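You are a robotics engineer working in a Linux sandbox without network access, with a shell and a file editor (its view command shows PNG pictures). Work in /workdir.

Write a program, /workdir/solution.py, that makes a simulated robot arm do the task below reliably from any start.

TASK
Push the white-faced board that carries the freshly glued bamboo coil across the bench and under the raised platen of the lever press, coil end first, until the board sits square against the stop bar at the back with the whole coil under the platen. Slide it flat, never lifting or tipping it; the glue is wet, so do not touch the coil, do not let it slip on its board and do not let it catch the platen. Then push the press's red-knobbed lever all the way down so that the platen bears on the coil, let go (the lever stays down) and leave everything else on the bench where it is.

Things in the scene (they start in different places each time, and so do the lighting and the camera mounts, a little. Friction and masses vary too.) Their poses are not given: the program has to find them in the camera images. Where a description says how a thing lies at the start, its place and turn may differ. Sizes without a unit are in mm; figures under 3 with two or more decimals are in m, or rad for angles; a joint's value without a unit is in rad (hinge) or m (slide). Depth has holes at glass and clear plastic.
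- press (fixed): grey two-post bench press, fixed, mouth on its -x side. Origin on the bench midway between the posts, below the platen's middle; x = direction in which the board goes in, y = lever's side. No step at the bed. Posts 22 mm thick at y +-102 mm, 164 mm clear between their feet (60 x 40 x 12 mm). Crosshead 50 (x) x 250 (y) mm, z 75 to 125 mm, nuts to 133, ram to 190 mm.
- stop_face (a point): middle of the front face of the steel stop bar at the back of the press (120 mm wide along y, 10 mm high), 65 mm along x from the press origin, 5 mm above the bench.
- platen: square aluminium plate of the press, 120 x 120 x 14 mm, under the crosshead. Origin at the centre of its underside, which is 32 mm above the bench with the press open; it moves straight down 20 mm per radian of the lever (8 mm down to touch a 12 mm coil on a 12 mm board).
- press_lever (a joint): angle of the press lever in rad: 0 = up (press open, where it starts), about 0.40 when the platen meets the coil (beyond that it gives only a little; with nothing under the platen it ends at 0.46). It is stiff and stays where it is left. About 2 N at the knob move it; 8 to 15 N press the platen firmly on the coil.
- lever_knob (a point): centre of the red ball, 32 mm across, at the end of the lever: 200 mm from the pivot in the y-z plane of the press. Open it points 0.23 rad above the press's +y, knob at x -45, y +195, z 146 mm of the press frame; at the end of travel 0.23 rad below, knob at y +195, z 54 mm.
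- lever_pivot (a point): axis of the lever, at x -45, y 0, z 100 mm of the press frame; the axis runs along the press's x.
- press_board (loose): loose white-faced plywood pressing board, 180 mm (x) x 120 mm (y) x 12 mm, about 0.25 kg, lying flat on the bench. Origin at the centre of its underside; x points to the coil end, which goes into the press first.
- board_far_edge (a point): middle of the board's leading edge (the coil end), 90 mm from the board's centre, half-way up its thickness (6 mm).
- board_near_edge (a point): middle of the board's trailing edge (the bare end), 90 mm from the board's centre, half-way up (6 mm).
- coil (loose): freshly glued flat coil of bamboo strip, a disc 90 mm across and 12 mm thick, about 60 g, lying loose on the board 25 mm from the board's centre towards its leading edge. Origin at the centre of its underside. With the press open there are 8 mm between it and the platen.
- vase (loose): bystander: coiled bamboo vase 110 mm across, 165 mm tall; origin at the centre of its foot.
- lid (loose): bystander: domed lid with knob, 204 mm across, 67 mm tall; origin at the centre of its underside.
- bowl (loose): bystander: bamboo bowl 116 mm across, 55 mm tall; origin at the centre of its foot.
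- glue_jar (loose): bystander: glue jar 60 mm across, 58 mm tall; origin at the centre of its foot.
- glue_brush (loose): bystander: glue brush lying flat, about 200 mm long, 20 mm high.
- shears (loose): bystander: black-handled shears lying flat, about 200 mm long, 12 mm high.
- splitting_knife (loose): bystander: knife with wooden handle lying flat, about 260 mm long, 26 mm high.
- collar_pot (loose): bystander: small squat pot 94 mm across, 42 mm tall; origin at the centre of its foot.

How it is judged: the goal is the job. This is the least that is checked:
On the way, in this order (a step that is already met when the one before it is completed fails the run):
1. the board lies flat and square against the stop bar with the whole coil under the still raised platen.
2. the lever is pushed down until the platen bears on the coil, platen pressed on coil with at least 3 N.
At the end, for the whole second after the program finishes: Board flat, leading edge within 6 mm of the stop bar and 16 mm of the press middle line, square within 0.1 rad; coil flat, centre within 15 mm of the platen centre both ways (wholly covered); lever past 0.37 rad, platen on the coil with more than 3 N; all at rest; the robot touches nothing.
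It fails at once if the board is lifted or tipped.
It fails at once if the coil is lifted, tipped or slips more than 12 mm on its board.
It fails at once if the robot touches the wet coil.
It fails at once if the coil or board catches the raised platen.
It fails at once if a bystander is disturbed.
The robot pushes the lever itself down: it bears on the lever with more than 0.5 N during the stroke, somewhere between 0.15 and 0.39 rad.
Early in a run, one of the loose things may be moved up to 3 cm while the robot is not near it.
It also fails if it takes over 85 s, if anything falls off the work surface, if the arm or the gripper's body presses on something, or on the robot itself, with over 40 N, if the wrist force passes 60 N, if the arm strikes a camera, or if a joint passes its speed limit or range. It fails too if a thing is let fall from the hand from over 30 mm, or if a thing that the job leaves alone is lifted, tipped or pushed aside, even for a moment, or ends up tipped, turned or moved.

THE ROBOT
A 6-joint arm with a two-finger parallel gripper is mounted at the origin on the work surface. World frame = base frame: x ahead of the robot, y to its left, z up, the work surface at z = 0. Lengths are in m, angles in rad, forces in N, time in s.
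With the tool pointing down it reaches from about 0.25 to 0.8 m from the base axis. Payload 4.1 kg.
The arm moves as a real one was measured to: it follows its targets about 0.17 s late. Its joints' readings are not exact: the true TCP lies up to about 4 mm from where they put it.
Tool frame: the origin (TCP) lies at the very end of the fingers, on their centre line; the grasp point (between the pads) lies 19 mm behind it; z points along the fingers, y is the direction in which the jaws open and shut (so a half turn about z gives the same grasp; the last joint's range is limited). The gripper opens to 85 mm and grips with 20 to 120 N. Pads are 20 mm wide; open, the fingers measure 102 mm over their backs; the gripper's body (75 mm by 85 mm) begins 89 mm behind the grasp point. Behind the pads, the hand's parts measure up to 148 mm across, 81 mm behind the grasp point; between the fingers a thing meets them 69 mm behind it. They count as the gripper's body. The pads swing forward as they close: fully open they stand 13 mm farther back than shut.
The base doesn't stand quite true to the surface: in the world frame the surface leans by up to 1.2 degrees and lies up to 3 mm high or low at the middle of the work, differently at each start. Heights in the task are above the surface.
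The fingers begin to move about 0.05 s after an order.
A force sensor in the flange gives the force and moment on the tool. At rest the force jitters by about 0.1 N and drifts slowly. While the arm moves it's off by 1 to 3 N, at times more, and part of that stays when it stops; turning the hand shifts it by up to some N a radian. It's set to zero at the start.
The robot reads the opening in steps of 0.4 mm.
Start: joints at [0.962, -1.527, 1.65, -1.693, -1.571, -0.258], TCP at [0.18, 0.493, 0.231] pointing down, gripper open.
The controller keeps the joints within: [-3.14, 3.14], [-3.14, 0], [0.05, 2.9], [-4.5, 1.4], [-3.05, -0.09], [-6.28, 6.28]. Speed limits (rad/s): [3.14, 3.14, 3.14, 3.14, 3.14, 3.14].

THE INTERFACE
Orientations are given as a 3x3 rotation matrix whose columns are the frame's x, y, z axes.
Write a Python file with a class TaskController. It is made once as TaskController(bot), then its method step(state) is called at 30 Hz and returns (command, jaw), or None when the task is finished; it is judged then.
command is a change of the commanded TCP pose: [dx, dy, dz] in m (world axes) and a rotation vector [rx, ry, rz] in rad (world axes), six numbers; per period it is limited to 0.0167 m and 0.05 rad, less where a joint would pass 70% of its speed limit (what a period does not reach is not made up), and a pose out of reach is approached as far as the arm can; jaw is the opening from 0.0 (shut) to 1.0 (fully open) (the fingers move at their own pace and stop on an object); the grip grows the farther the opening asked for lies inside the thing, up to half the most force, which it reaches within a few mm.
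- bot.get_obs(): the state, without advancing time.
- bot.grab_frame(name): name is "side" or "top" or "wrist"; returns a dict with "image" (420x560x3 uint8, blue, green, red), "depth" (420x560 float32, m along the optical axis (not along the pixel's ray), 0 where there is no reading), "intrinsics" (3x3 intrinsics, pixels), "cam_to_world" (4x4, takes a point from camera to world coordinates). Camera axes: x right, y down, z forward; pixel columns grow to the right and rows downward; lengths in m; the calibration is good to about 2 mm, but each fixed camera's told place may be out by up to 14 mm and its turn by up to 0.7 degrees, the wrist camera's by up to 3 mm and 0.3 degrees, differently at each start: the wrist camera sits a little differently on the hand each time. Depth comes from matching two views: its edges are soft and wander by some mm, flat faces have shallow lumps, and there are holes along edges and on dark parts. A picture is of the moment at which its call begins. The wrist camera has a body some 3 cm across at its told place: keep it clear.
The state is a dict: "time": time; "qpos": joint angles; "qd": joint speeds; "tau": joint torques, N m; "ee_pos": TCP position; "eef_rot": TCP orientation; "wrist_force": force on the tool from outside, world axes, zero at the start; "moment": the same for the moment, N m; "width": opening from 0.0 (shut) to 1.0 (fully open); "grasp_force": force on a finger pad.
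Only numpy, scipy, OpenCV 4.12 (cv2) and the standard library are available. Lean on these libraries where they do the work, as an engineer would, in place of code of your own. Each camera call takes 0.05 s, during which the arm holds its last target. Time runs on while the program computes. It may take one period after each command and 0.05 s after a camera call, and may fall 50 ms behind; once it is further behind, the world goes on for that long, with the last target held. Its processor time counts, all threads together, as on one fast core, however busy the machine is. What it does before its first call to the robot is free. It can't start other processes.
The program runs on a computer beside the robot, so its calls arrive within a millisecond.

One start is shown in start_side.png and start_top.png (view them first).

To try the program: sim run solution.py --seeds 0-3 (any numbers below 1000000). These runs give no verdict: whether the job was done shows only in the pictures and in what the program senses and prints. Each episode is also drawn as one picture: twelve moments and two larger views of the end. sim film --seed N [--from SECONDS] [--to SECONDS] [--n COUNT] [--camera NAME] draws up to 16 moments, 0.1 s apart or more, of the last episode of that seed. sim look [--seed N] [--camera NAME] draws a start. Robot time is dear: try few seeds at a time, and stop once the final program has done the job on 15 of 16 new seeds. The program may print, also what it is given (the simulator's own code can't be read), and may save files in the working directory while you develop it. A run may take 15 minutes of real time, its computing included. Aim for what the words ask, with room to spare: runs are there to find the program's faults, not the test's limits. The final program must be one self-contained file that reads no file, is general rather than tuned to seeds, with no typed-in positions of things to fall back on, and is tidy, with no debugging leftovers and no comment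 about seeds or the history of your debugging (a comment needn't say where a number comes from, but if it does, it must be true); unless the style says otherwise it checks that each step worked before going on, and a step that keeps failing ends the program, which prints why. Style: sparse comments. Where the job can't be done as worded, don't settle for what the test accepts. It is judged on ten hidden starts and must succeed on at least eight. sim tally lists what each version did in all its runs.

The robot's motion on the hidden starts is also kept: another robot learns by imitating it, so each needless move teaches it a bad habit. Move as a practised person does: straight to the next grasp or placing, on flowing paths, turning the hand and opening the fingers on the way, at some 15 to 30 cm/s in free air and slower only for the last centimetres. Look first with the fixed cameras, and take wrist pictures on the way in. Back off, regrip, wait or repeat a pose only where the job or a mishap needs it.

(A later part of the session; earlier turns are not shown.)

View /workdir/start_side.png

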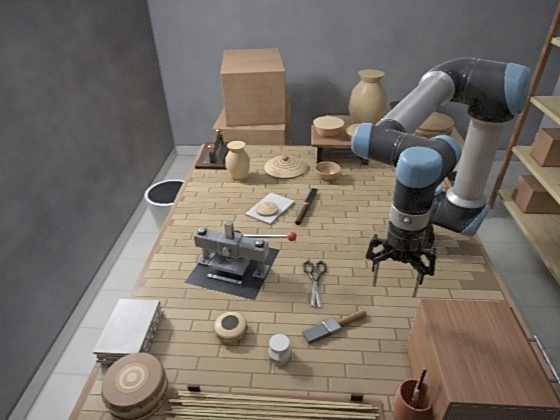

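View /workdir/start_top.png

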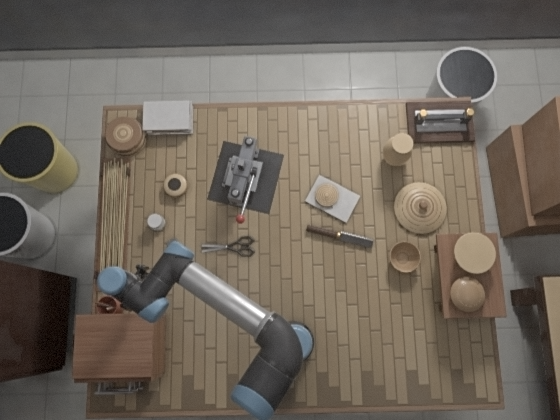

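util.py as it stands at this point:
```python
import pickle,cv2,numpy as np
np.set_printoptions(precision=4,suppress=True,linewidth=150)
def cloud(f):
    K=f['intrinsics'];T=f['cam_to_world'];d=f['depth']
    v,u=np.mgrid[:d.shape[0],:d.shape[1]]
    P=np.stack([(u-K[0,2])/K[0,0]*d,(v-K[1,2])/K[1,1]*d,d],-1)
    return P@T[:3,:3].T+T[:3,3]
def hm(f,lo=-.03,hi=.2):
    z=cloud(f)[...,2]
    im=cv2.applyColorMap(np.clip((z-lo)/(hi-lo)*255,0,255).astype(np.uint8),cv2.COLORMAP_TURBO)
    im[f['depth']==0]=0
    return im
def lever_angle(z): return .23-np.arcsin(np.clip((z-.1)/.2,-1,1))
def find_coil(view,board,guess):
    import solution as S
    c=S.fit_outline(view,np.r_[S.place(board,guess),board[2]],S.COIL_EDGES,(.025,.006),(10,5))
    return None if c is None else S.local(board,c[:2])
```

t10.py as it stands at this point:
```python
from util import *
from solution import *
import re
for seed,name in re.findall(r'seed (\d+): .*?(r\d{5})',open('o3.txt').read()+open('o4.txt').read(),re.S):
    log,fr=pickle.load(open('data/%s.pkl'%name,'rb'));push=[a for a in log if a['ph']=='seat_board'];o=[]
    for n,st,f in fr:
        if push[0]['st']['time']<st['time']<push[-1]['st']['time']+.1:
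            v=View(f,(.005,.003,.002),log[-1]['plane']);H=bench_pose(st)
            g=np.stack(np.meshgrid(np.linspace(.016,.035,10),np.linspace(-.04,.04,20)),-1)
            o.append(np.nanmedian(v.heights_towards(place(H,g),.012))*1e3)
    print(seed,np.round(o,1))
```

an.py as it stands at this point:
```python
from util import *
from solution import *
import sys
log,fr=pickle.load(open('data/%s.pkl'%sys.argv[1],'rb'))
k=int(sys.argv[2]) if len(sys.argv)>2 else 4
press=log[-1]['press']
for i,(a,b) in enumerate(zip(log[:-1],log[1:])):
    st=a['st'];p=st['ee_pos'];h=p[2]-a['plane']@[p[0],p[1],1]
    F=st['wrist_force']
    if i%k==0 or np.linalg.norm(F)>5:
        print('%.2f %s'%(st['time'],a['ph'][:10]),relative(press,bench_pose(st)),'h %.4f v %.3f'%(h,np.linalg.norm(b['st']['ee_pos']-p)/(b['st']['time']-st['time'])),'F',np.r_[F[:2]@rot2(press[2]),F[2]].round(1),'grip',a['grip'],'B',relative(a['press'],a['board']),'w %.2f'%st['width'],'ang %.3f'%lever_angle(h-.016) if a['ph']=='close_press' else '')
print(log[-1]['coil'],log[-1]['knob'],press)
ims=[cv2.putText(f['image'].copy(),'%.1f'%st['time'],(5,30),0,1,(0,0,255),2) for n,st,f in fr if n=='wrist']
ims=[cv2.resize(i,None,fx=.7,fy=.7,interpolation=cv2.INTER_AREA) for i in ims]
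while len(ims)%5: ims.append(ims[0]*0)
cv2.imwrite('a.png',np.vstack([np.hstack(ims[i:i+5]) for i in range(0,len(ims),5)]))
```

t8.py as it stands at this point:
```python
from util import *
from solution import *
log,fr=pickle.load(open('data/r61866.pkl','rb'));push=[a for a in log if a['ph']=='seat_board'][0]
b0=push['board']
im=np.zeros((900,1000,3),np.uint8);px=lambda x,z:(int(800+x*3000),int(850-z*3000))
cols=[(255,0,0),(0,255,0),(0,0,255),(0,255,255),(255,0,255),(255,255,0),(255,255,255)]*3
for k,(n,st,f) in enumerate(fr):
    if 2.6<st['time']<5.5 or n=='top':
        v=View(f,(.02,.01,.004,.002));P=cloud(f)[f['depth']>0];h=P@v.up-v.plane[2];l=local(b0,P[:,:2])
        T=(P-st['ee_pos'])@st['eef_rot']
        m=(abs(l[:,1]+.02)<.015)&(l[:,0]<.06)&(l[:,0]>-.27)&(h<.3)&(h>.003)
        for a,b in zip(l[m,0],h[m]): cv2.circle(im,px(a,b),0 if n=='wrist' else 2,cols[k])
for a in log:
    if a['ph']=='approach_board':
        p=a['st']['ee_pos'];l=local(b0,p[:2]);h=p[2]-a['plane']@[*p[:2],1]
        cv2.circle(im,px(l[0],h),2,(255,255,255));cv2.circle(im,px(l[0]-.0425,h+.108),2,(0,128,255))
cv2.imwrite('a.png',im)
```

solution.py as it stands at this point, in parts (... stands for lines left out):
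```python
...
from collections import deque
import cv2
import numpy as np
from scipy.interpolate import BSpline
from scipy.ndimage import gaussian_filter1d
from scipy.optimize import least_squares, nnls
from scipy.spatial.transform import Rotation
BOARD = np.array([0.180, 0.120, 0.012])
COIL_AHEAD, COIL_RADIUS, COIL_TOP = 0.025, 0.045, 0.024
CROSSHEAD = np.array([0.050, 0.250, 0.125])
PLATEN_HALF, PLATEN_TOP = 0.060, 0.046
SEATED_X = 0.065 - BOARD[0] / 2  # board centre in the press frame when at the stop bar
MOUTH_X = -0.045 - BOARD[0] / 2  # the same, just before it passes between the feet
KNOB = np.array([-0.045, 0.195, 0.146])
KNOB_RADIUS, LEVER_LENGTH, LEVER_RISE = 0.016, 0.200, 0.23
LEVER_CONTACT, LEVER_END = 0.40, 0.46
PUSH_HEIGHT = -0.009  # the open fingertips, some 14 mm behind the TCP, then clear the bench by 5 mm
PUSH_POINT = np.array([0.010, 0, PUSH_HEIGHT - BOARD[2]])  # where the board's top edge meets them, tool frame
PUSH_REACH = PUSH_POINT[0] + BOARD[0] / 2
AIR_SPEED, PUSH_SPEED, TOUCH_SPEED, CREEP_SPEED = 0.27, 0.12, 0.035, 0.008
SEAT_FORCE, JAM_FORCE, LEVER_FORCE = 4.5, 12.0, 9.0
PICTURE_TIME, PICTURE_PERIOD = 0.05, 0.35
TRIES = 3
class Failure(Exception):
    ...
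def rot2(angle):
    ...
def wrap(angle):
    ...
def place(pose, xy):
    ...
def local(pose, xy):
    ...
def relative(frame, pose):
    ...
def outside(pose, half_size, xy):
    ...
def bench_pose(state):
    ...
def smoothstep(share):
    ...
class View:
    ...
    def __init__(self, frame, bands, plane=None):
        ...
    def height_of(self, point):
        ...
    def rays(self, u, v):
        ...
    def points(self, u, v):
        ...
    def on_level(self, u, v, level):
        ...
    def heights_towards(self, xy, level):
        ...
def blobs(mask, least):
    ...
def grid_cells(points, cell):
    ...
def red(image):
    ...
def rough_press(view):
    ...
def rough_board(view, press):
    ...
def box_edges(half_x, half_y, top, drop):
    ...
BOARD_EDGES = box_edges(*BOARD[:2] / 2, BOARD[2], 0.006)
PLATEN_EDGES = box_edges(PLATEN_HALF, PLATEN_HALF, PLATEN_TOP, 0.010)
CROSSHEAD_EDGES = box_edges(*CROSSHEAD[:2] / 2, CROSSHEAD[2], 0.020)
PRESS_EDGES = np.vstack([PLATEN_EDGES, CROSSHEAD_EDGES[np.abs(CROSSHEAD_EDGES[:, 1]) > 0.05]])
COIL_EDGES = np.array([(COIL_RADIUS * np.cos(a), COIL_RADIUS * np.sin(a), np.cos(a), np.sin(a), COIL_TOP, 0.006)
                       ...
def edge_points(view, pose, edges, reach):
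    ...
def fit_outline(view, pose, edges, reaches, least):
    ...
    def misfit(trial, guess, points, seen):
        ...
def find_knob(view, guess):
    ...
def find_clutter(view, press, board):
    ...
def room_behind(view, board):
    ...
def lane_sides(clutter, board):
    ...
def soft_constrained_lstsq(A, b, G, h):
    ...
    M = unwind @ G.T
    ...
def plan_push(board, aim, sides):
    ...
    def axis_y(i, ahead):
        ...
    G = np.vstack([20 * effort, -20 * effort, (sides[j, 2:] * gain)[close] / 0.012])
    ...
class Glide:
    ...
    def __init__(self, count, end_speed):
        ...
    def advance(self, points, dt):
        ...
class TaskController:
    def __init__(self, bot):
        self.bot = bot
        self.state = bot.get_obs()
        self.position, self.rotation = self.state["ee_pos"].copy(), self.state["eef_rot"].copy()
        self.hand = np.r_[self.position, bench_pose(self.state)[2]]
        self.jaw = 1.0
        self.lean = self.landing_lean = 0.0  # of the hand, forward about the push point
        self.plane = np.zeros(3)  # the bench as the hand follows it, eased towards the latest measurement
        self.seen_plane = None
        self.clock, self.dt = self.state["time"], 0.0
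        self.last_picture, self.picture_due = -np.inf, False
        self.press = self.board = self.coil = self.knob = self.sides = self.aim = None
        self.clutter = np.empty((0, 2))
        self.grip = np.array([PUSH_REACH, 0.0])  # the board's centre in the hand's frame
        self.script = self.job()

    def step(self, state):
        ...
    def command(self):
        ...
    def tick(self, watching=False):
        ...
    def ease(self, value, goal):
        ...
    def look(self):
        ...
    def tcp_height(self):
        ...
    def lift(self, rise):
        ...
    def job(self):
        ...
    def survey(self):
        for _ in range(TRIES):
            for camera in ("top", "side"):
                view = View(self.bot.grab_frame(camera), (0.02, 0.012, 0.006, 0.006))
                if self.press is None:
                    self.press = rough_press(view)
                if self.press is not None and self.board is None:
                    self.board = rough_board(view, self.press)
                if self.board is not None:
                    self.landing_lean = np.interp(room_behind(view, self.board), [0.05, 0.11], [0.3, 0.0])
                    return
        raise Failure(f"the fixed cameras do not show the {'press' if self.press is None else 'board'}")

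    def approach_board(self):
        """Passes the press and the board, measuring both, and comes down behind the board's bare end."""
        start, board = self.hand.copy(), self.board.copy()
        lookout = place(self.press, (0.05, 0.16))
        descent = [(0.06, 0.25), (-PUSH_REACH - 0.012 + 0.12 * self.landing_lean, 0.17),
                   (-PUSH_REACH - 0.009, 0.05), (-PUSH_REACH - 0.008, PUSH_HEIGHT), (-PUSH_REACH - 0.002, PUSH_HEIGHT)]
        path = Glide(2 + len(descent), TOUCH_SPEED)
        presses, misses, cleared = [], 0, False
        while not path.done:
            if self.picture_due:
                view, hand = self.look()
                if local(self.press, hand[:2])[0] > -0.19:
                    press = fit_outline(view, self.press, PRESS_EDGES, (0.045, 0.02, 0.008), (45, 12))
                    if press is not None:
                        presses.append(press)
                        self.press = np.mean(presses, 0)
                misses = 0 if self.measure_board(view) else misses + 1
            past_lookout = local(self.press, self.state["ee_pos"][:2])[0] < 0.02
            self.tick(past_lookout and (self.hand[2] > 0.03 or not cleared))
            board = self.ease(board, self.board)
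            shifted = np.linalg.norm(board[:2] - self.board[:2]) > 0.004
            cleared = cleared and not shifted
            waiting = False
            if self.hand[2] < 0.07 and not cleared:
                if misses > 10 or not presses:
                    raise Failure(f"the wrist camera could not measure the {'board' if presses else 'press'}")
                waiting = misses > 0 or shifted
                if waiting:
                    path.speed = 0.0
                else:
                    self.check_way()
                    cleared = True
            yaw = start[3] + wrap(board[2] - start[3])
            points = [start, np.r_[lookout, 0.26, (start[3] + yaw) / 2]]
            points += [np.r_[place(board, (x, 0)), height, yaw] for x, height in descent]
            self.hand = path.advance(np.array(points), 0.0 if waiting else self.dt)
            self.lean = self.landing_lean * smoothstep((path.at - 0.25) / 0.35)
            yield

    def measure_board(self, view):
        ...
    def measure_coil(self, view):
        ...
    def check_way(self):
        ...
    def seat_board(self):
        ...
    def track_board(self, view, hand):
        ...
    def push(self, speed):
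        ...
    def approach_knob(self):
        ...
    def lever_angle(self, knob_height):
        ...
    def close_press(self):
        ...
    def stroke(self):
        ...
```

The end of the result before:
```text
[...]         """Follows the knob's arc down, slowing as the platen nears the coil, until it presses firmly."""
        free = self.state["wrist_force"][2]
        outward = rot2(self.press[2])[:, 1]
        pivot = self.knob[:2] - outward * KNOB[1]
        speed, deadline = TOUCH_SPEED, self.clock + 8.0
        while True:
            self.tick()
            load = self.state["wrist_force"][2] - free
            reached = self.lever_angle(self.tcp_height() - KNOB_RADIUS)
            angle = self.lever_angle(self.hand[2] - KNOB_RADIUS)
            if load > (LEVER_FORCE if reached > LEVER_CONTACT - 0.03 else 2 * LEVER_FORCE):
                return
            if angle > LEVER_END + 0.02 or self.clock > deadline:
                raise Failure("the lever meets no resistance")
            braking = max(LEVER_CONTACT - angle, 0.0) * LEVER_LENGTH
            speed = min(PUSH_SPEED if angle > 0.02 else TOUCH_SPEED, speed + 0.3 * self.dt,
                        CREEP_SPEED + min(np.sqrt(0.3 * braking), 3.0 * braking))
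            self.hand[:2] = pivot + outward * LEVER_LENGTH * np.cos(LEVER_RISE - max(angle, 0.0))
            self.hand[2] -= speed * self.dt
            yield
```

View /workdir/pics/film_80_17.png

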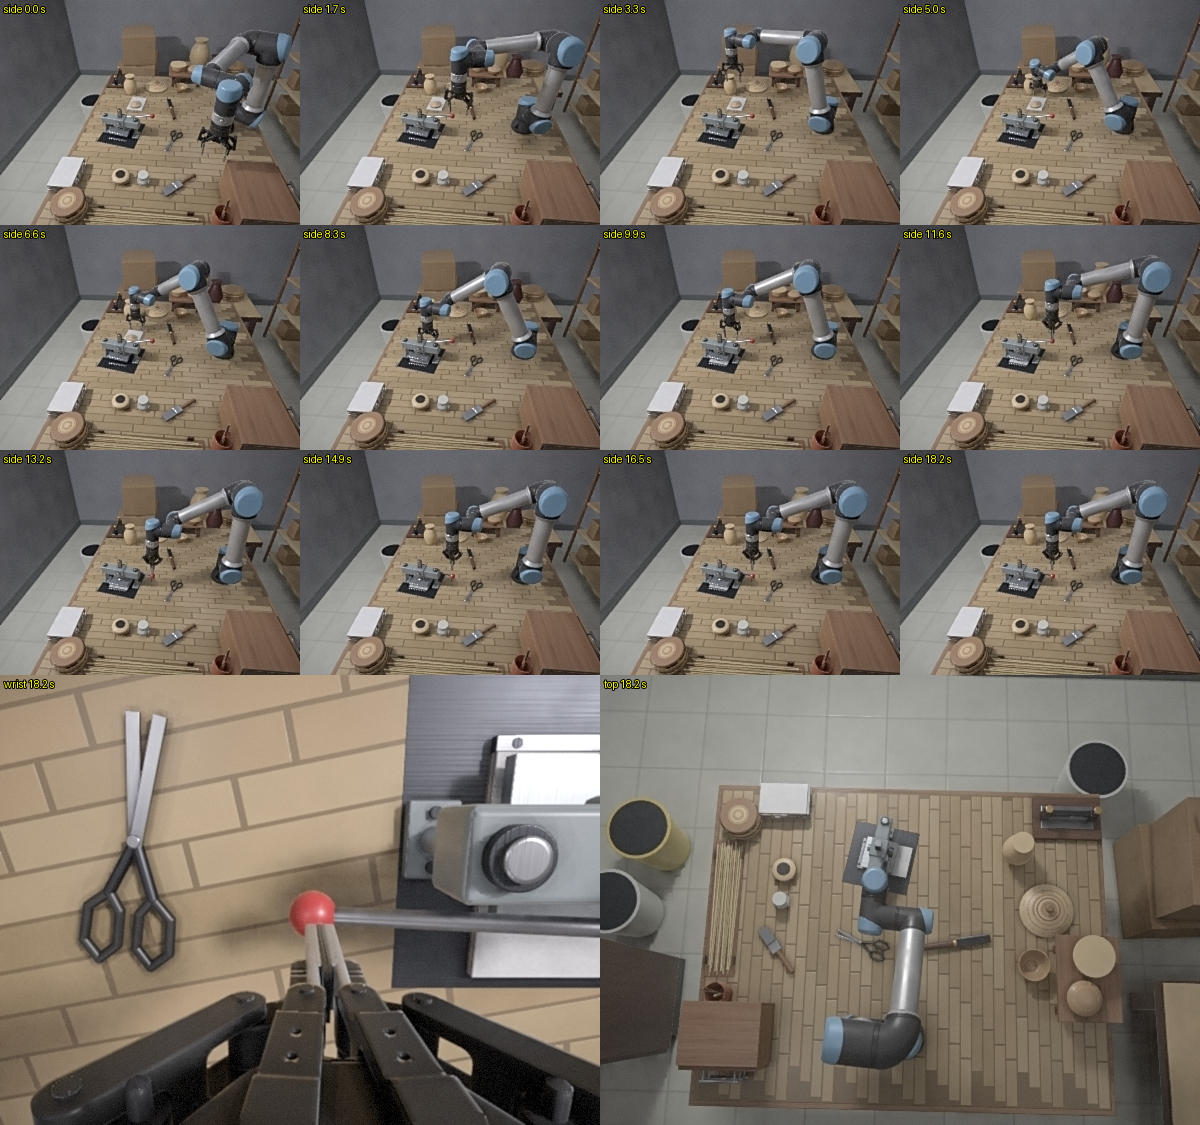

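```bash
cd /workdir; sed -i 's/r61866/r75113/;s/abs(l\[:,1\]+.02)<.015/abs(l[:,1])<.07/;s/2.6<st/3.4<st/;s/ or n==.top.//' t8.py; python3 t8.py; cat > t11.py <<'E'
from solution import *
import time
rng=np.random.default_rng(0);tm=0
print(lane_sides(np.empty((0,2)),np.array([-.3,0,0])).shape)
for i in range(3000):
    b=np.array([rng.uniform(-.4,-.01),rng.uniform(-.07,.07),rng.uniform(-.45,.45)])
    cl=np.c_[rng.uniform(-.5,0,n:=rng.integers(0,60)),rng.uniform(.05,.2,n)*rng.choice([-1,1],n)]
    t=time.process_time();r=plan_push(b,0,lane_sides(cl,b));tm=max(tm,time.process_time()-t);assert np.isfinite(r[2]).all()
print(tm)
E
OMP_NUM_THREADS=1 python3 t11.py
```

View /workdir/a.png

```text
(0, 3)
0.01159395799999996
```

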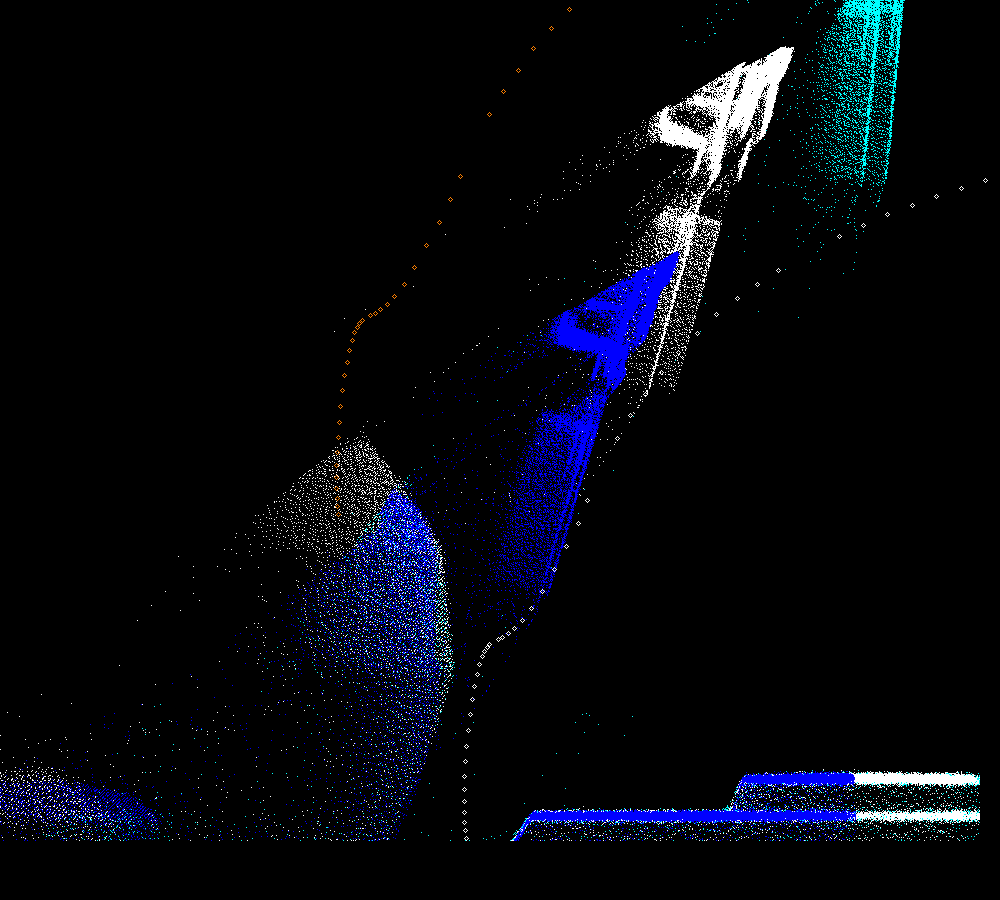

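```bash
cd /workdir; cat > t12.py <<'E'
from util import *
from solution import *
tiles=[]
for name in ('r75113','r61866','r60011'):
    log,fr=pickle.load(open('data/%s.pkl'%name,'rb'));b0=[a for a in log if a['ph']=='seat_board'][0]
    im=np.zeros((600,600,3),np.uint8);px=lambda l:(int(550+l[0]*1800),int(300-l[1]*1800))
    v=View(fr[0][2],(0.02, 0.012, 0.006, 0.006));p=rough_press(v);b=rough_board(v,p);print(room_behind(v,b),relative(p,b),relative(b0['press'],b0['board']))
    w,u=np.nonzero((v.height>.05)&(v.height<.2))
    for l,h in zip(local(b,v.points(u,w)[:,:2]),v.height[w,u]): cv2.circle(im,px(l),2,(0,int(h*1200),255),-1)
    for n,st,f in fr[1:]:
        if st['time']<b0['st']['time']:
            v=View(f,(.02,.01,.004,.002));m=cv2.erode(((v.height>.04)&(v.height<.13)&(v.depth>.2)).astype(np.uint8),np.ones((5,5)));w,u=np.nonzero(m)
            for l in local(b0['board'],v.points(u,w)[:,:2])[::7]: cv2.circle(im,px(l),0,(255,255,0))
    cv2.rectangle(im,px([-.09,.06]),px([.09,-.06]),(255,255,255));tiles.append(im)
cv2.imwrite('a.png',np.hstack(tiles))
E
python3 t12.py
```

View /workdir/a.png

```text
0.01999625869760835 [-0.3486 -0.0093  0.0786] [-0.3415 -0.0137  0.0789]
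0.05042195650127462 [-0.3174 -0.0027  0.1503] [-0.3143 -0.0031  0.1492]
0.07075367730119253 [-0.3199  0.0006  0.0341] [-0.3176  0.003   0.0164]
```

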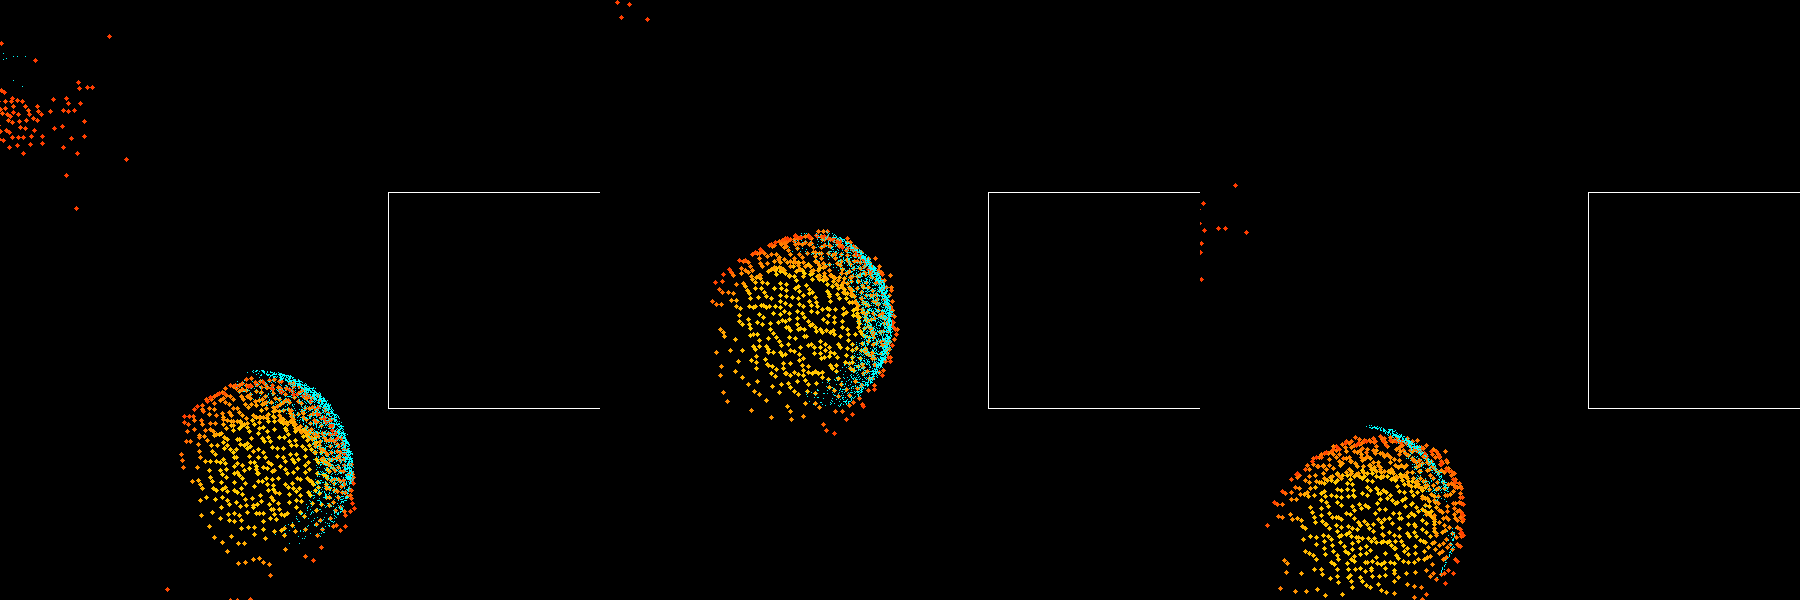

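```bash
cd /workdir; python3 - <<'E'
s=open('solution.py').read()
def rep(a,b,n=1):
    global s
    assert s.count(a)==n,(a,s.count(a)); s=s.replace(a,b)
rep("[0.05, 0.11], [0.3, 0.0]","[0.02, 0.11], [0.5, 0.0]")
rep('''        descent = [(0.06, 0.25), (-PUSH_REACH - 0.012 + 0.12 * self.landing_lean, 0.17),
                   (-PUSH_REACH - 0.009, 0.05), (-PUSH_REACH - 0.008, PUSH_HEIGHT), (-PUSH_REACH - 0.002, PUSH_HEIGHT)]
''','''        # (ahead of where the fingers meet the board, height)
        descent = [(0.16, 0.25), (0.12 * self.landing_lean - 0.012, 0.17), (0.02 * self.landing_lean - 0.009, 0.05),
                   (-0.008, PUSH_HEIGHT), (-0.002, PUSH_HEIGHT)]
''')
rep("place(board, (x, 0)), height, yaw]","place(board, (x - PUSH_REACH, 0)), height, yaw]")
rep("# of the hand, forward about the push point","# forward about the push point, to clear tall things behind")
open('solution.py','w').write(s)
E
cat solution.py tail.py > dev.py; for s in 17 14; do sim run dev.py --seeds $s; done > o4.txt; grep -E "Board|Press|Stop" o4.txt; python3 summ.py o4.txt; : > o3.txt; python3 t10.py; python3 an.py r75113 3 | awk '$1>3.0 && $1<6.8'; sim tally | tail -2; sim film --seed 17 --from 3.6 --to 6.0 --n 6 --camera side
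```

View /workdir/a.png

```text
    Board seated: -1.0 mm from the stop bar, -0.8 mm aside, turned -0.005 rad; coil 3.3 mm off the platen's centre.
    Press closed: the lever stays at 0.402 rad.
    Board seated: -0.1 mm from the stop bar, -1.2 mm aside, turned -0.005 rad; coil 1.0 mm off the platen's centre.
    Press closed: the lever stays at 0.404 rad.
17 r75113 OK T13.7 b0 [-0.344 -0.017  0.081] moved 0.009 coil [ 0.025 -0.002] end [-0.024  -0.0008 -0.0054] slip 1.3 dth 0.009 coilslip 1.2 mouth 1.7 clr f14 b27 lean 0.48 lever 0.406 F13.7 ['14.93']
14 r61866 OK T13.0 b0 [-0.315 -0.005  0.153] moved 0.003 coil [0.025 0.   ] end [-0.0249 -0.0012 -0.0052] slip 0.4 dth 0.004 coilslip 1.2 mouth 1.8 clr f32 b53 lean 0.34 lever 0.407 F14.4 ['15.89']
17 [11.3 11.3 11.4 11.4 11.4 11.3 11.1 11.1 11. ]
14 [11.4 11.4 11.4 11.4 11.3 11.1 11.  11. ]
3.10 approach_b [-0.2347  0.0365  0.0525] h 0.2362 v 0.308 F [1.6 0.2 0.6] grip [0.1 0. ] B [-0.3438 -0.014   0.0712] w 1.00 
3.25 approach_b [-0.2738  0.0149  0.0589] h 0.2281 v 0.268 F [-1.6 -0.7 -0.3] grip [0.1 0. ] B [-0.3434 -0.0142  0.0763] w 1.00 
3.35 approach_b [-0.2976  0.004   0.0637] h 0.2215 v 0.291 F [-0.7  1.1  0.1] grip [0.1 0. ] B [-0.3434 -0.0142  0.0763] w 1.00 
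3.45 approach_b [-0.3222 -0.0054  0.0688] h 0.2123 v 0.289 F [-0.7  0.4 -0.2] grip [0.1 0. ] B [-0.3434 -0.0142  0.0763] w 1.00 
3.55 approach_b [-0.3455 -0.0125  0.0729] h 0.2006 v 0.290 F [0.3 0.4 0.2] grip [0.1 0. ] B [-0.3423 -0.0145  0.0773] w 1.00 
3.70 approach_b [-0.376  -0.0187  0.0762] h 0.1774 v 0.268 F [-0.   0.2  1.3] grip [0.1 0. ] B [-0.3423 -0.0145  0.0773] w 1.00 
3.80 approach_b [-0.3926 -0.0211  0.0773] h 0.1581 v 0.265 F [-0.1  0.6 -0.7] grip [0.1 0. ] B [-0.3423 -0.0145  0.0773] w 1.00 
3.90 approach_b [-0.4063 -0.0225  0.0778] h 0.1364 v 0.264 F [-0.1  0.2 -1.5] grip [0.1 0. ] B [-0.3423 -0.0145  0.0773] w 1.00 
4.05 approach_b [-0.4236 -0.0238  0.0774] h 0.1006 v 0.248 F [-1.3  0.1 -1.6] grip [0.1 0. ] B [-0.3418 -0.0138  0.0811] w 1.00 
4.15 approach_b [-0.4324 -0.0245  0.0782] h 0.0770 v 0.252 F [-1.1  0.1 -1.5] grip [0.1 0. ] B [-0.3418 -0.0138  0.0811] w 1.00 
4.25 approach_b [-0.4392 -0.0247  0.079 ] h 0.0540 v 0.214 F [-1.2  0.6 -0.5] grip [0.1 0. ] B [-0.3418 -0.0138  0.0811] w 1.00 
4.35 approach_b [-0.4437 -0.0248  0.0797] h 0.0350 v 0.162 F [-1.   0.3 -1.3] grip [0.1 0. ] B [-0.3418 -0.0138  0.0811] w 1.00 
4.45 approach_b [-0.4464 -0.0248  0.0802] h 0.0208 v 0.116 F [-1.3  0.6 -1.1] grip [0.1 0. ] B [-0.3418 -0.0138  0.0811] w 1.00 
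4.55 approach_b [-0.4476 -0.0249  0.0805] h 0.0106 v 0.076 F [-1.9  0.1 -1. ] grip [0.1 0. ] B [-0.3418 -0.0138  0.0811] w 1.00 
4.65 seat_board [-0.4473 -0.0248  0.0808] h 0.0036 v 0.049 F [-1.3  0.7 -1.5] grip [0.1 0. ] B [-0.3418 -0.0138  0.0811] w 1.00 
4.75 seat_board [-0.4455 -0.0246  0.0808] h -0.0000 v 0.031 F [-1.4  0.7 -1.1] grip [0.1 0. ] B [-0.3418 -0.0138  0.0811] w 1.00 
4.85 seat_board [-0.4427 -0.0244  0.0807] h -0.0011 v 0.031 F [-2.  -0.1 -0.3] grip [0.1 0. ] B [-0.3418 -0.0138  0.0811] w 1.00 
4.95 seat_board [-0.4396 -0.0242  0.0803] h -0.0013 v 0.034 F [-1.9  0.4  0.9] grip [0.1 0. ] B [-0.3418 -0.0138  0.0811] w 1.00 
5.05 seat_board [-0.4361 -0.0238  0.0797] h -0.0013 v 0.037 F [-2.5  0.2  0.9] grip [0.1 0. ] B [-0.3418 -0.0138  0.0811] w 1.00 
5.15 seat_board [-0.4321 -0.0234  0.0788] h -0.0014 v 0.060 F [-2.9  0.6  1.4] grip [0.1013 0.0009] B [-0.3295 -0.0118  0.0793] w 1.00 
5.30 seat_board [-0.4227 -0.0223  0.0766] h -0.0017 v 0.089 F [-2.5  0.4  1.4] grip [0.1013 0.0009] B [-0.3295 -0.0118  0.0793] w 1.00 
5.40 seat_board [-0.4134 -0.0214  0.0744] h -0.0023 v 0.112 F [-2.   0.4  2.9] grip [0.1013 0.0009] B [-0.3295 -0.0118  0.0793] w 1.00 
5.50 seat_board [-0.4025 -0.0201  0.0714] h -0.0031 v 0.125 F [-1.4 -0.4  1.2] grip [0.1013 0.0009] B [-0.3295 -0.0118  0.0793] w 1.00 
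5.65 seat_board [-0.3847 -0.018   0.0657] h -0.0049 v 0.119 F [-1.3  0.6  0.1] grip [0.1014 0.001 ] B [-0.2919 -0.0086  0.0675] w 1.00 
5.75 seat_board [-0.3731 -0.0166  0.0623] h -0.0062 v 0.135 F [-0.7  0.8  0.3] grip [0.1014 0.001 ] B [-0.2919 -0.0086  0.0675] w 1.00 
5.85 seat_board [-0.3613 -0.0152  0.0578] h -0.0073 v 0.133 F [-1.5  0.7  0.5] grip [0.1014 0.001 ] B [-0.2919 -0.0086  0.0675] w 1.00 
5.95 seat_board [-0.3494 -0.0138  0.053 ] h -0.0082 v 0.133 F [-1.5  0.5  1.1] grip [0.1014 0.001 ] B [-0.2919 -0.0086  0.0675] w 1.00 
6.10 seat_board [-0.3313 -0.0119  0.0459] h -0.0090 v 0.121 F [-1.   0.6 -0.2] grip [0.1011 0.0012] B [-0.2428 -0.0047  0.0455] w 1.00 
6.20 seat_board [-0.3196 -0.0107  0.0409] h -0.0091 v 0.125 F [-1.6  0.5 -0.3] grip [0.1011 0.0012] B [-0.2428 -0.0047  0.0455] w 1.00 
6.30 seat_board [-0.3075 -0.0096  0.036 ] h -0.0092 v 0.123 F [-1.3  0.4 -0.3] grip [0.1011 0.0012] B [-0.2428 -0.0047  0.0455] w 1.00 
6.45 seat_board [-0.289  -0.008   0.0286] h -0.0091 v 0.112 F [-0.4  0.3  0.1] grip [0.1011 0.0009] B [-0.1967 -0.0019  0.0331] w 1.00 
6.55 seat_board [-0.2775 -0.0071  0.0241] h -0.0090 v 0.121 F [-0.6  0.4 -0.5] grip [0.1011 0.0009] B [-0.1967 -0.0019  0.0331] w 1.00 
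6.65 seat_board [-0.2655 -0.0061  0.0195] h -0.0090 v 0.121 F [-1.2 -0.2  0. ] grip [0.1011 0.0009] B [-0.1967 -0.0019  0.0331] w 1.00 
6.75 seat_board [-0.2534 -0.0052  0.0151] h -0.0090 v 0.126 F [-1.5  0.5  0.1] grip [0.1013 0.0009] B [-0.1504 -0.0001  0.0148] w 1.00 
version 9, dev.py: 2 runs, on seeds 14,17; peak wrist force 16 N, highest fall 0 mm, largest shift of a thing to be left alone 0 mm
The program as it stands hasn't run.
picture: /workdir/pics/part_1_17.png
```

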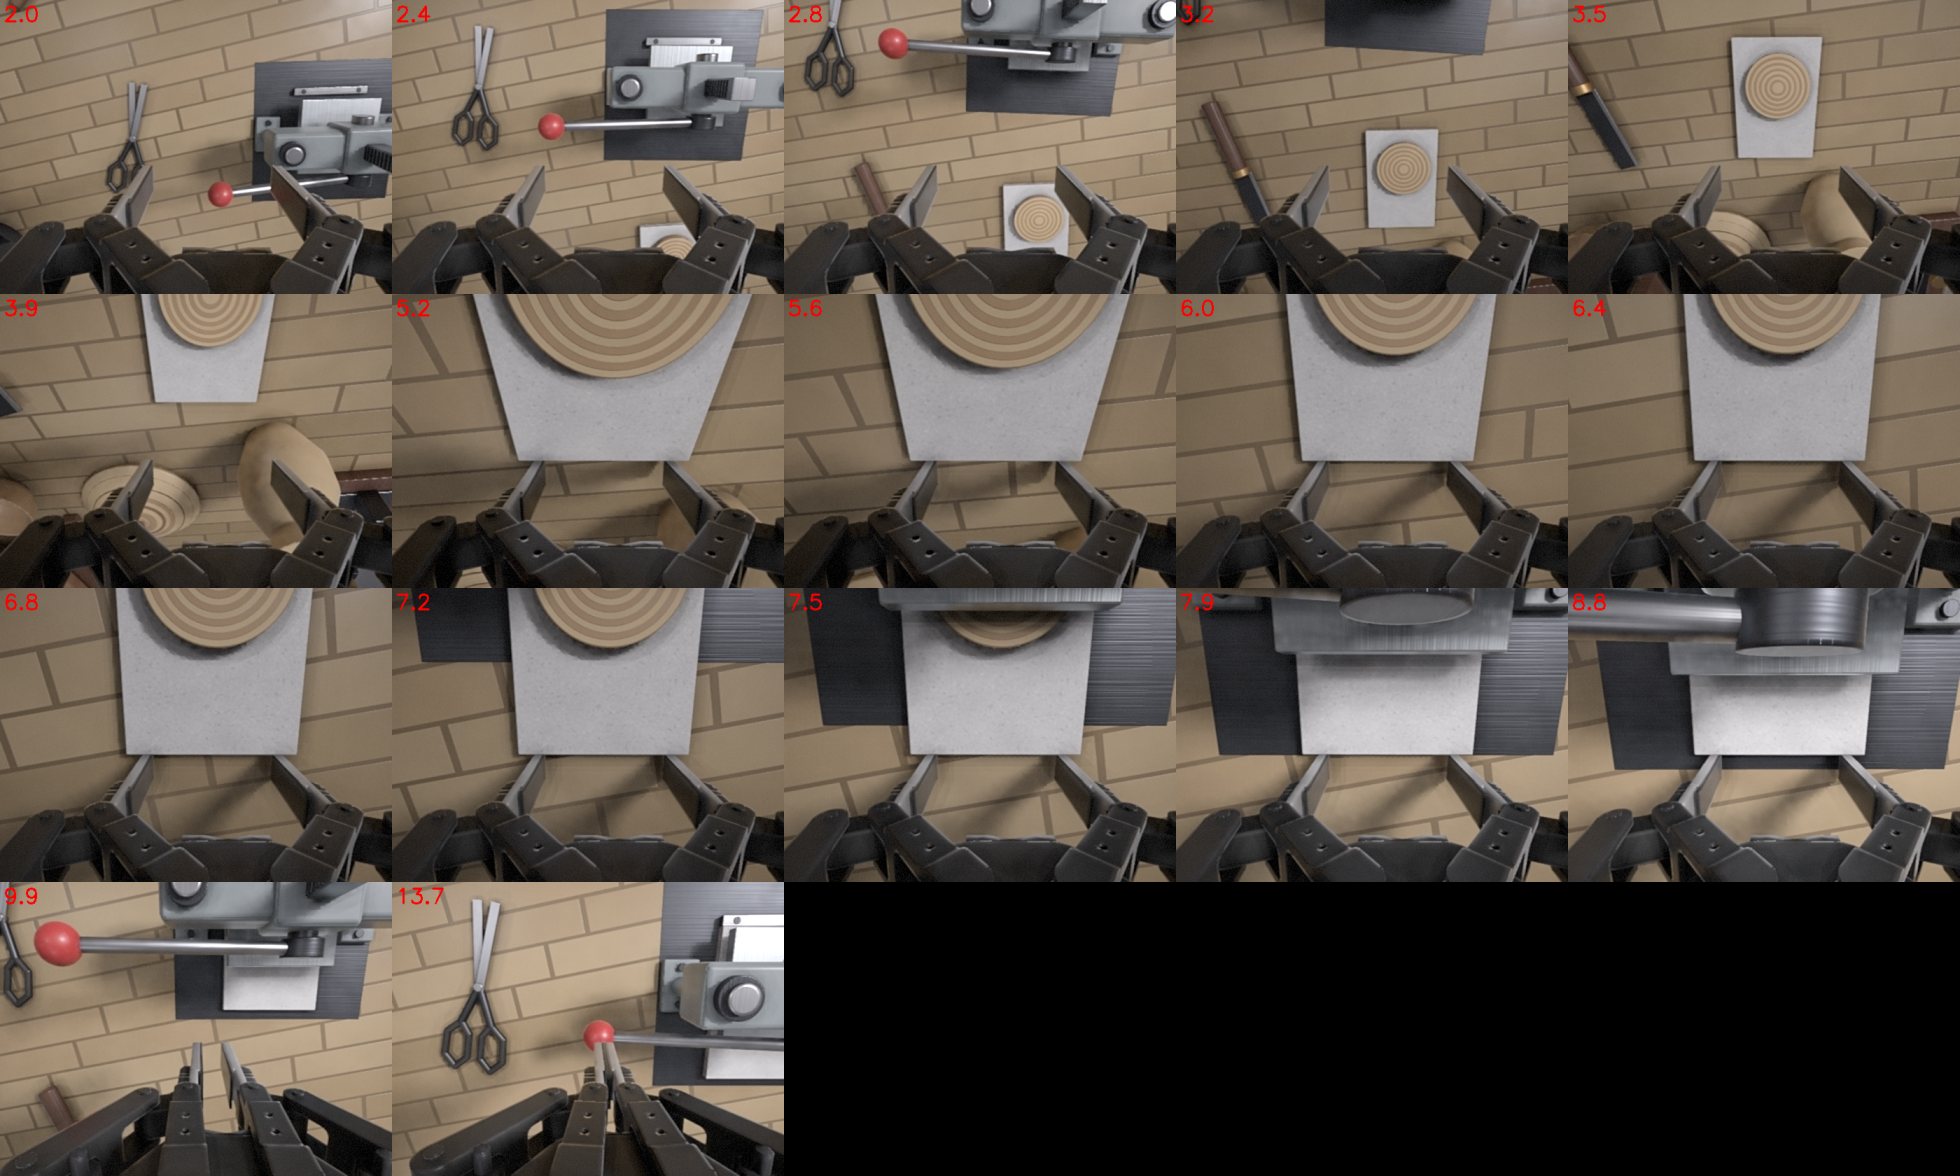

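```bash
cd /workdir; sim run solution.py --seeds 200-215 > f.txt; grep -vE "printed|drawn" f.txt | sed 's/(forces.*limit)//' ; sim tally | tail -3; python3 - <<'E'
import re,cv2,numpy as np
fs=re.findall(r'picture: (\S+)',open('f.txt').read())
T=[cv2.resize(cv2.imread(f)[675:],None,fx=.52,fy=.52,interpolation=cv2.INTER_AREA) for f in fs]
print(len(T))
while len(T)%3:T.append(T[0]*0)
cv2.imwrite('a.png',np.vstack([np.hstack(T[i:i+3]) for i in range(0,len(T),3)]))
E
```

View /workdir/a.png

```text
seed 200: ran (14.38 s)
  peaks : {'wrist_N': 12.99, 'joint_speed': 0.22}
    Board seated: -0.8 mm from the stop bar, -0.2 mm aside, turned +0.003 rad; coil 1.7 mm off the platen's centre.
    Press closed: the lever stays at 0.401 rad.
seed 201: ran (14.2 s)
  peaks : {'wrist_N': 14.74, 'joint_speed': 0.26}
    Board seated: -0.2 mm from the stop bar, -2.5 mm aside, turned +0.002 rad; coil 2.7 mm off the platen's centre.
    Press closed: the lever stays at 0.402 rad.
seed 202: ran (14.2 s)
  peaks : {'wrist_N': 13.63, 'joint_speed': 0.24}
    Board seated: -0.6 mm from the stop bar, -3.5 mm aside, turned -0.009 rad; coil 2.1 mm off the platen's centre.
    Press closed: the lever stays at 0.401 rad.
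seed 203: ran (13.7 s)
  peaks : {'wrist_N': 14.67, 'joint_speed': 0.25}
    Board seated: -0.5 mm from the stop bar, -1.6 mm aside, turned -0.002 rad; coil 0.4 mm off the platen's centre.
    Press closed: the lever stays at 0.402 rad.
seed 204: ran (14.02 s)
  peaks : {'wrist_N': 15.03, 'joint_speed': 0.27}
    Board seated: -0.6 mm from the stop bar, -0.2 mm aside, turned +0.012 rad; coil 1.5 mm off the platen's centre.
    Press closed: the lever stays at 0.403 rad.
seed 205: ran (14.5 s)
  peaks : {'wrist_N': 13.57, 'joint_speed': 0.21}
    Board seated: -0.5 mm from the stop bar, -2.2 mm aside, turned -0.003 rad; coil 0.6 mm off the platen's centre.
    Press closed: the lever stays at 0.403 rad.
seed 206: ran (13.95 s)
  peaks : {'wrist_N': 14.32, 'joint_speed': 0.23}
    Board seated: -0.4 mm from the stop bar, -1.6 mm aside, turned +0.001 rad; coil 0.2 mm off the platen's centre.
    Press closed: the lever stays at 0.403 rad.
seed 207: ran (14.12 s)
  peaks : {'wrist_N': 13.17, 'joint_speed': 0.21}
    Board seated: -0.1 mm from the stop bar, -3.2 mm aside, turned -0.004 rad; coil 1.7 mm off the platen's centre.
    Press closed: the lever stays at 0.402 rad.
seed 208: ran (13.78 s)
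  peaks : {'wrist_N': 13.13, 'joint_speed': 0.26}
    Board seated: -0.6 mm from the stop bar, -1.1 mm aside, turned -0.000 rad; coil 3.0 mm off the platen's centre.
    Press closed: the lever stays at 0.403 rad.
seed 209: ran (14.83 s)
  peaks : {'wrist_N': 13.78, 'joint_speed': 0.21}
    Board seated: -0.1 mm from the stop bar, -0.9 mm aside, turned +0.010 rad; coil 2.6 mm off the platen's centre.
    Press closed: the lever stays at 0.403 rad.
seed 210: ran (14.52 s)
  peaks : {'wrist_N': 14.28, 'joint_speed': 0.22}
    Board seated: -0.5 mm from the stop bar, -1.6 mm aside, turned +0.001 rad; coil 1.4 mm off the platen's centre.
    Press closed: the lever stays at 0.400 rad.
seed 211: ran (14.4 s)
  peaks : {'wrist_N': 14.24, 'joint_speed': 0.23}
    Board seated: -0.7 mm from the stop bar, -2.0 mm aside, turned -0.002 rad; coil 1.9 mm off the platen's centre.
    Press closed: the lever stays at 0.402 rad.
seed 212: ran (14.8 s)
  peaks : {'wrist_N': 13.23, 'joint_speed': 0.22}
    Board seated: -0.5 mm from the stop bar, -1.4 mm aside, turned -0.002 rad; coil 1.6 mm off the platen's centre.
    Press closed: the lever stays at 0.402 rad.
seed 213: ran (13.97 s)
  peaks : {'wrist_N': 13.61, 'joint_speed': 0.24}
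    Board seated: -0.6 mm from the stop bar, -0.7 mm aside, turned -0.004 rad; coil 2.5 mm off the platen's centre.
    Press closed: the lever stays at 0.403 rad.
seed 214: ran (13.53 s)
  peaks : {'wrist_N': 14.41, 'joint_speed': 0.27}
    Board seated: +0.4 mm from the stop bar, -4.2 mm aside, turned +0.024 rad; coil 2.7 mm off the platen's centre.
    Press closed: the lever stays at 0.401 rad.
seed 215: ran (14.03 s)
  peaks : {'wrist_N': 13.7, 'joint_speed': 0.21}
    Board seated: -0.3 mm from the stop bar, -4.4 mm aside, turned -0.005 rad; coil 5.3 mm off the platen's centre.
    Press closed: the lever stays at 0.401 rad.
16 run
version 8, dev.py: 2 runs, on seeds 17-18; peak wrist force 15 N, highest fall 0 mm, largest shift of a thing to be left alone 0 mm
version 9, dev.py: 2 runs, on seeds 14,17; peak wrist force 16 N, highest fall 0 mm, largest shift of a thing to be left alone 0 mm
version 10, solution.py as it stands: 16 runs, on seeds 200-215; peak wrist force 15 N, highest fall 0 mm, largest shift of a thing to be left alone 0 mm
16
```

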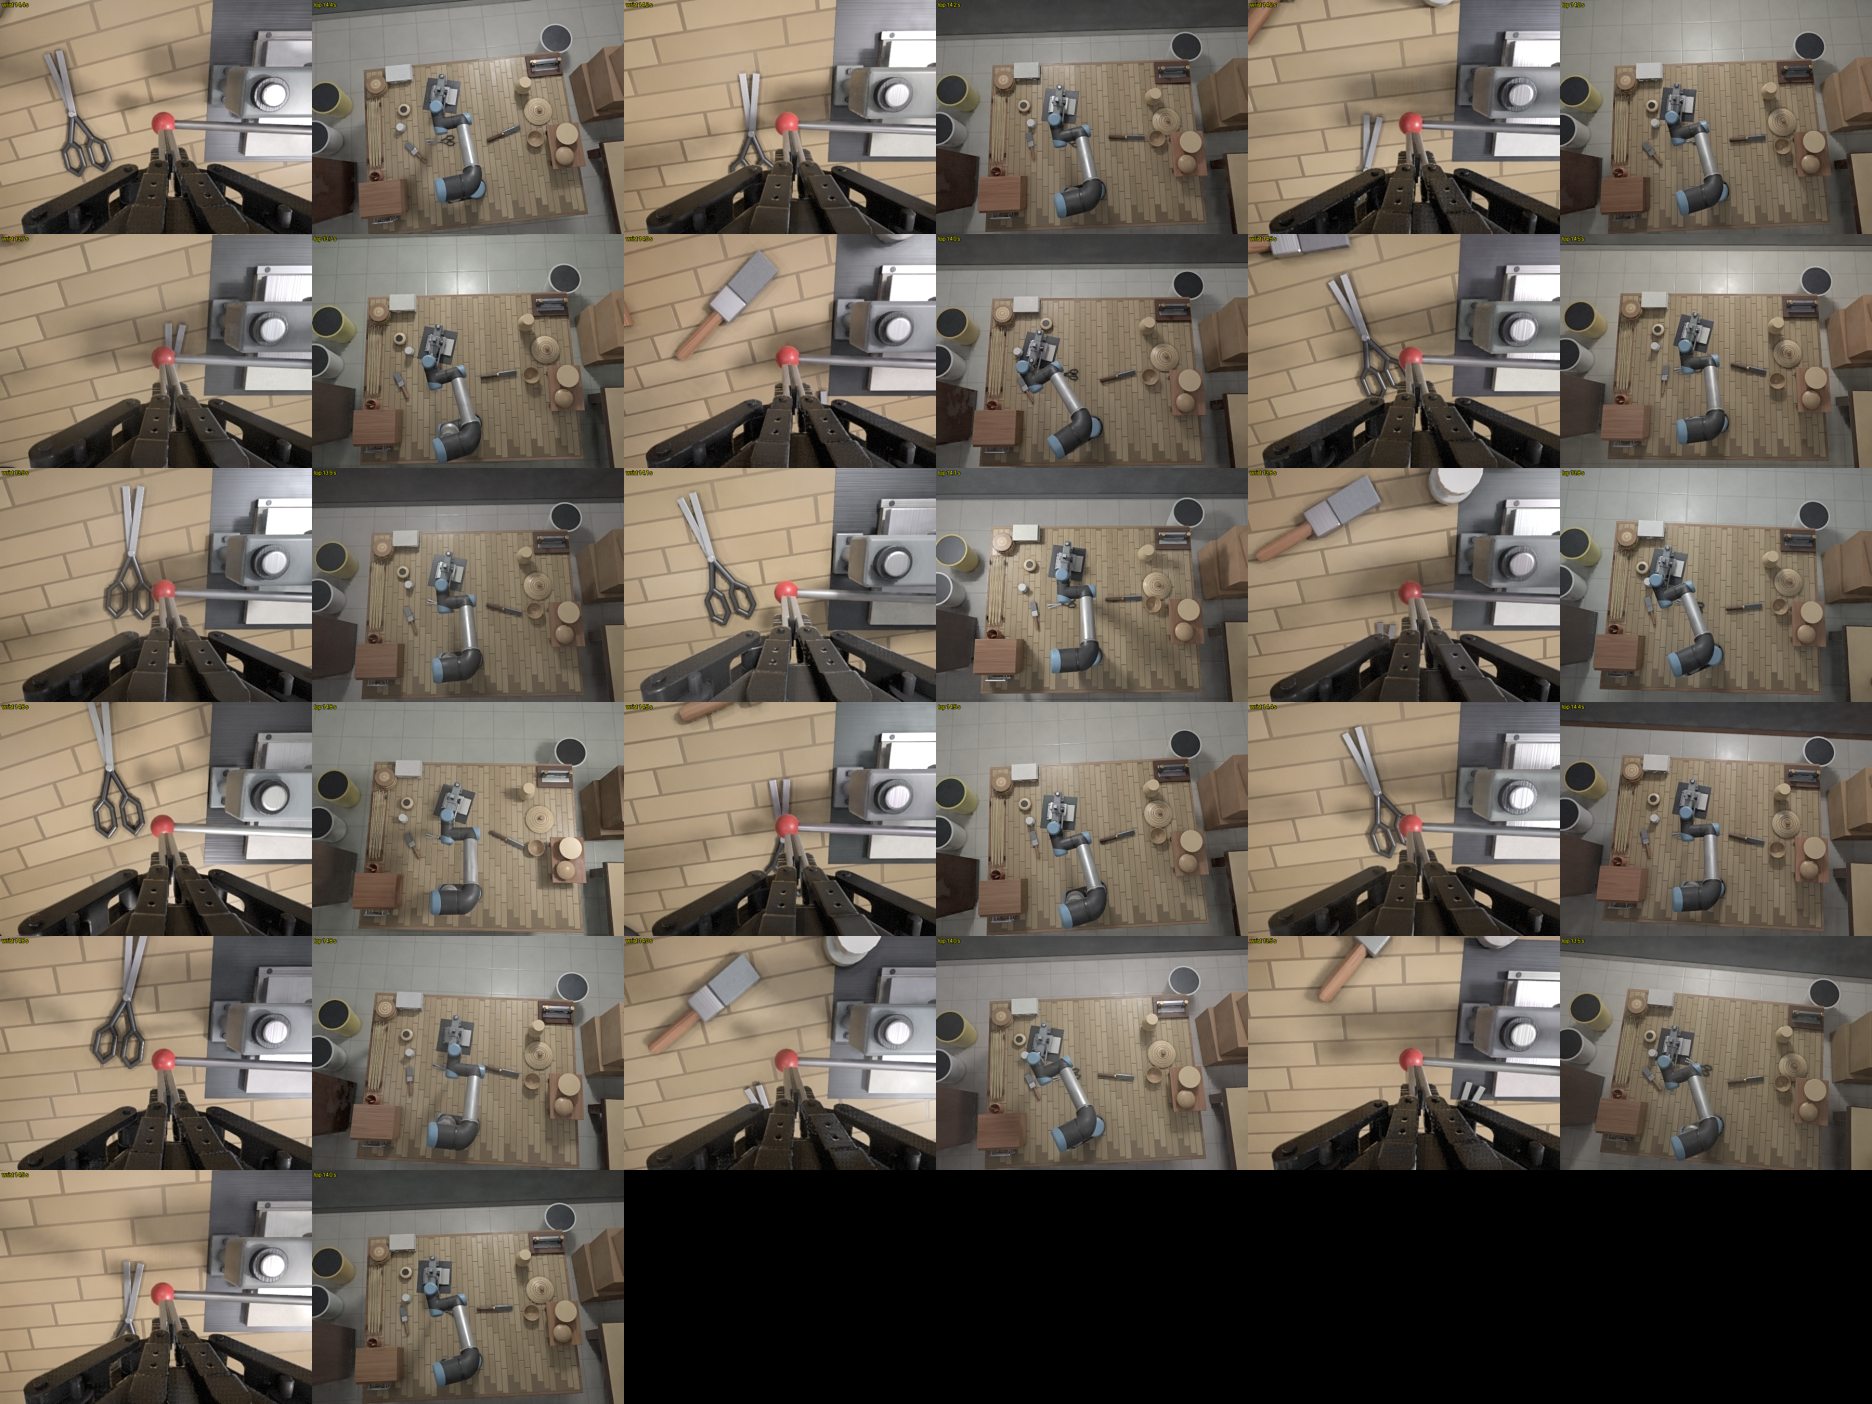

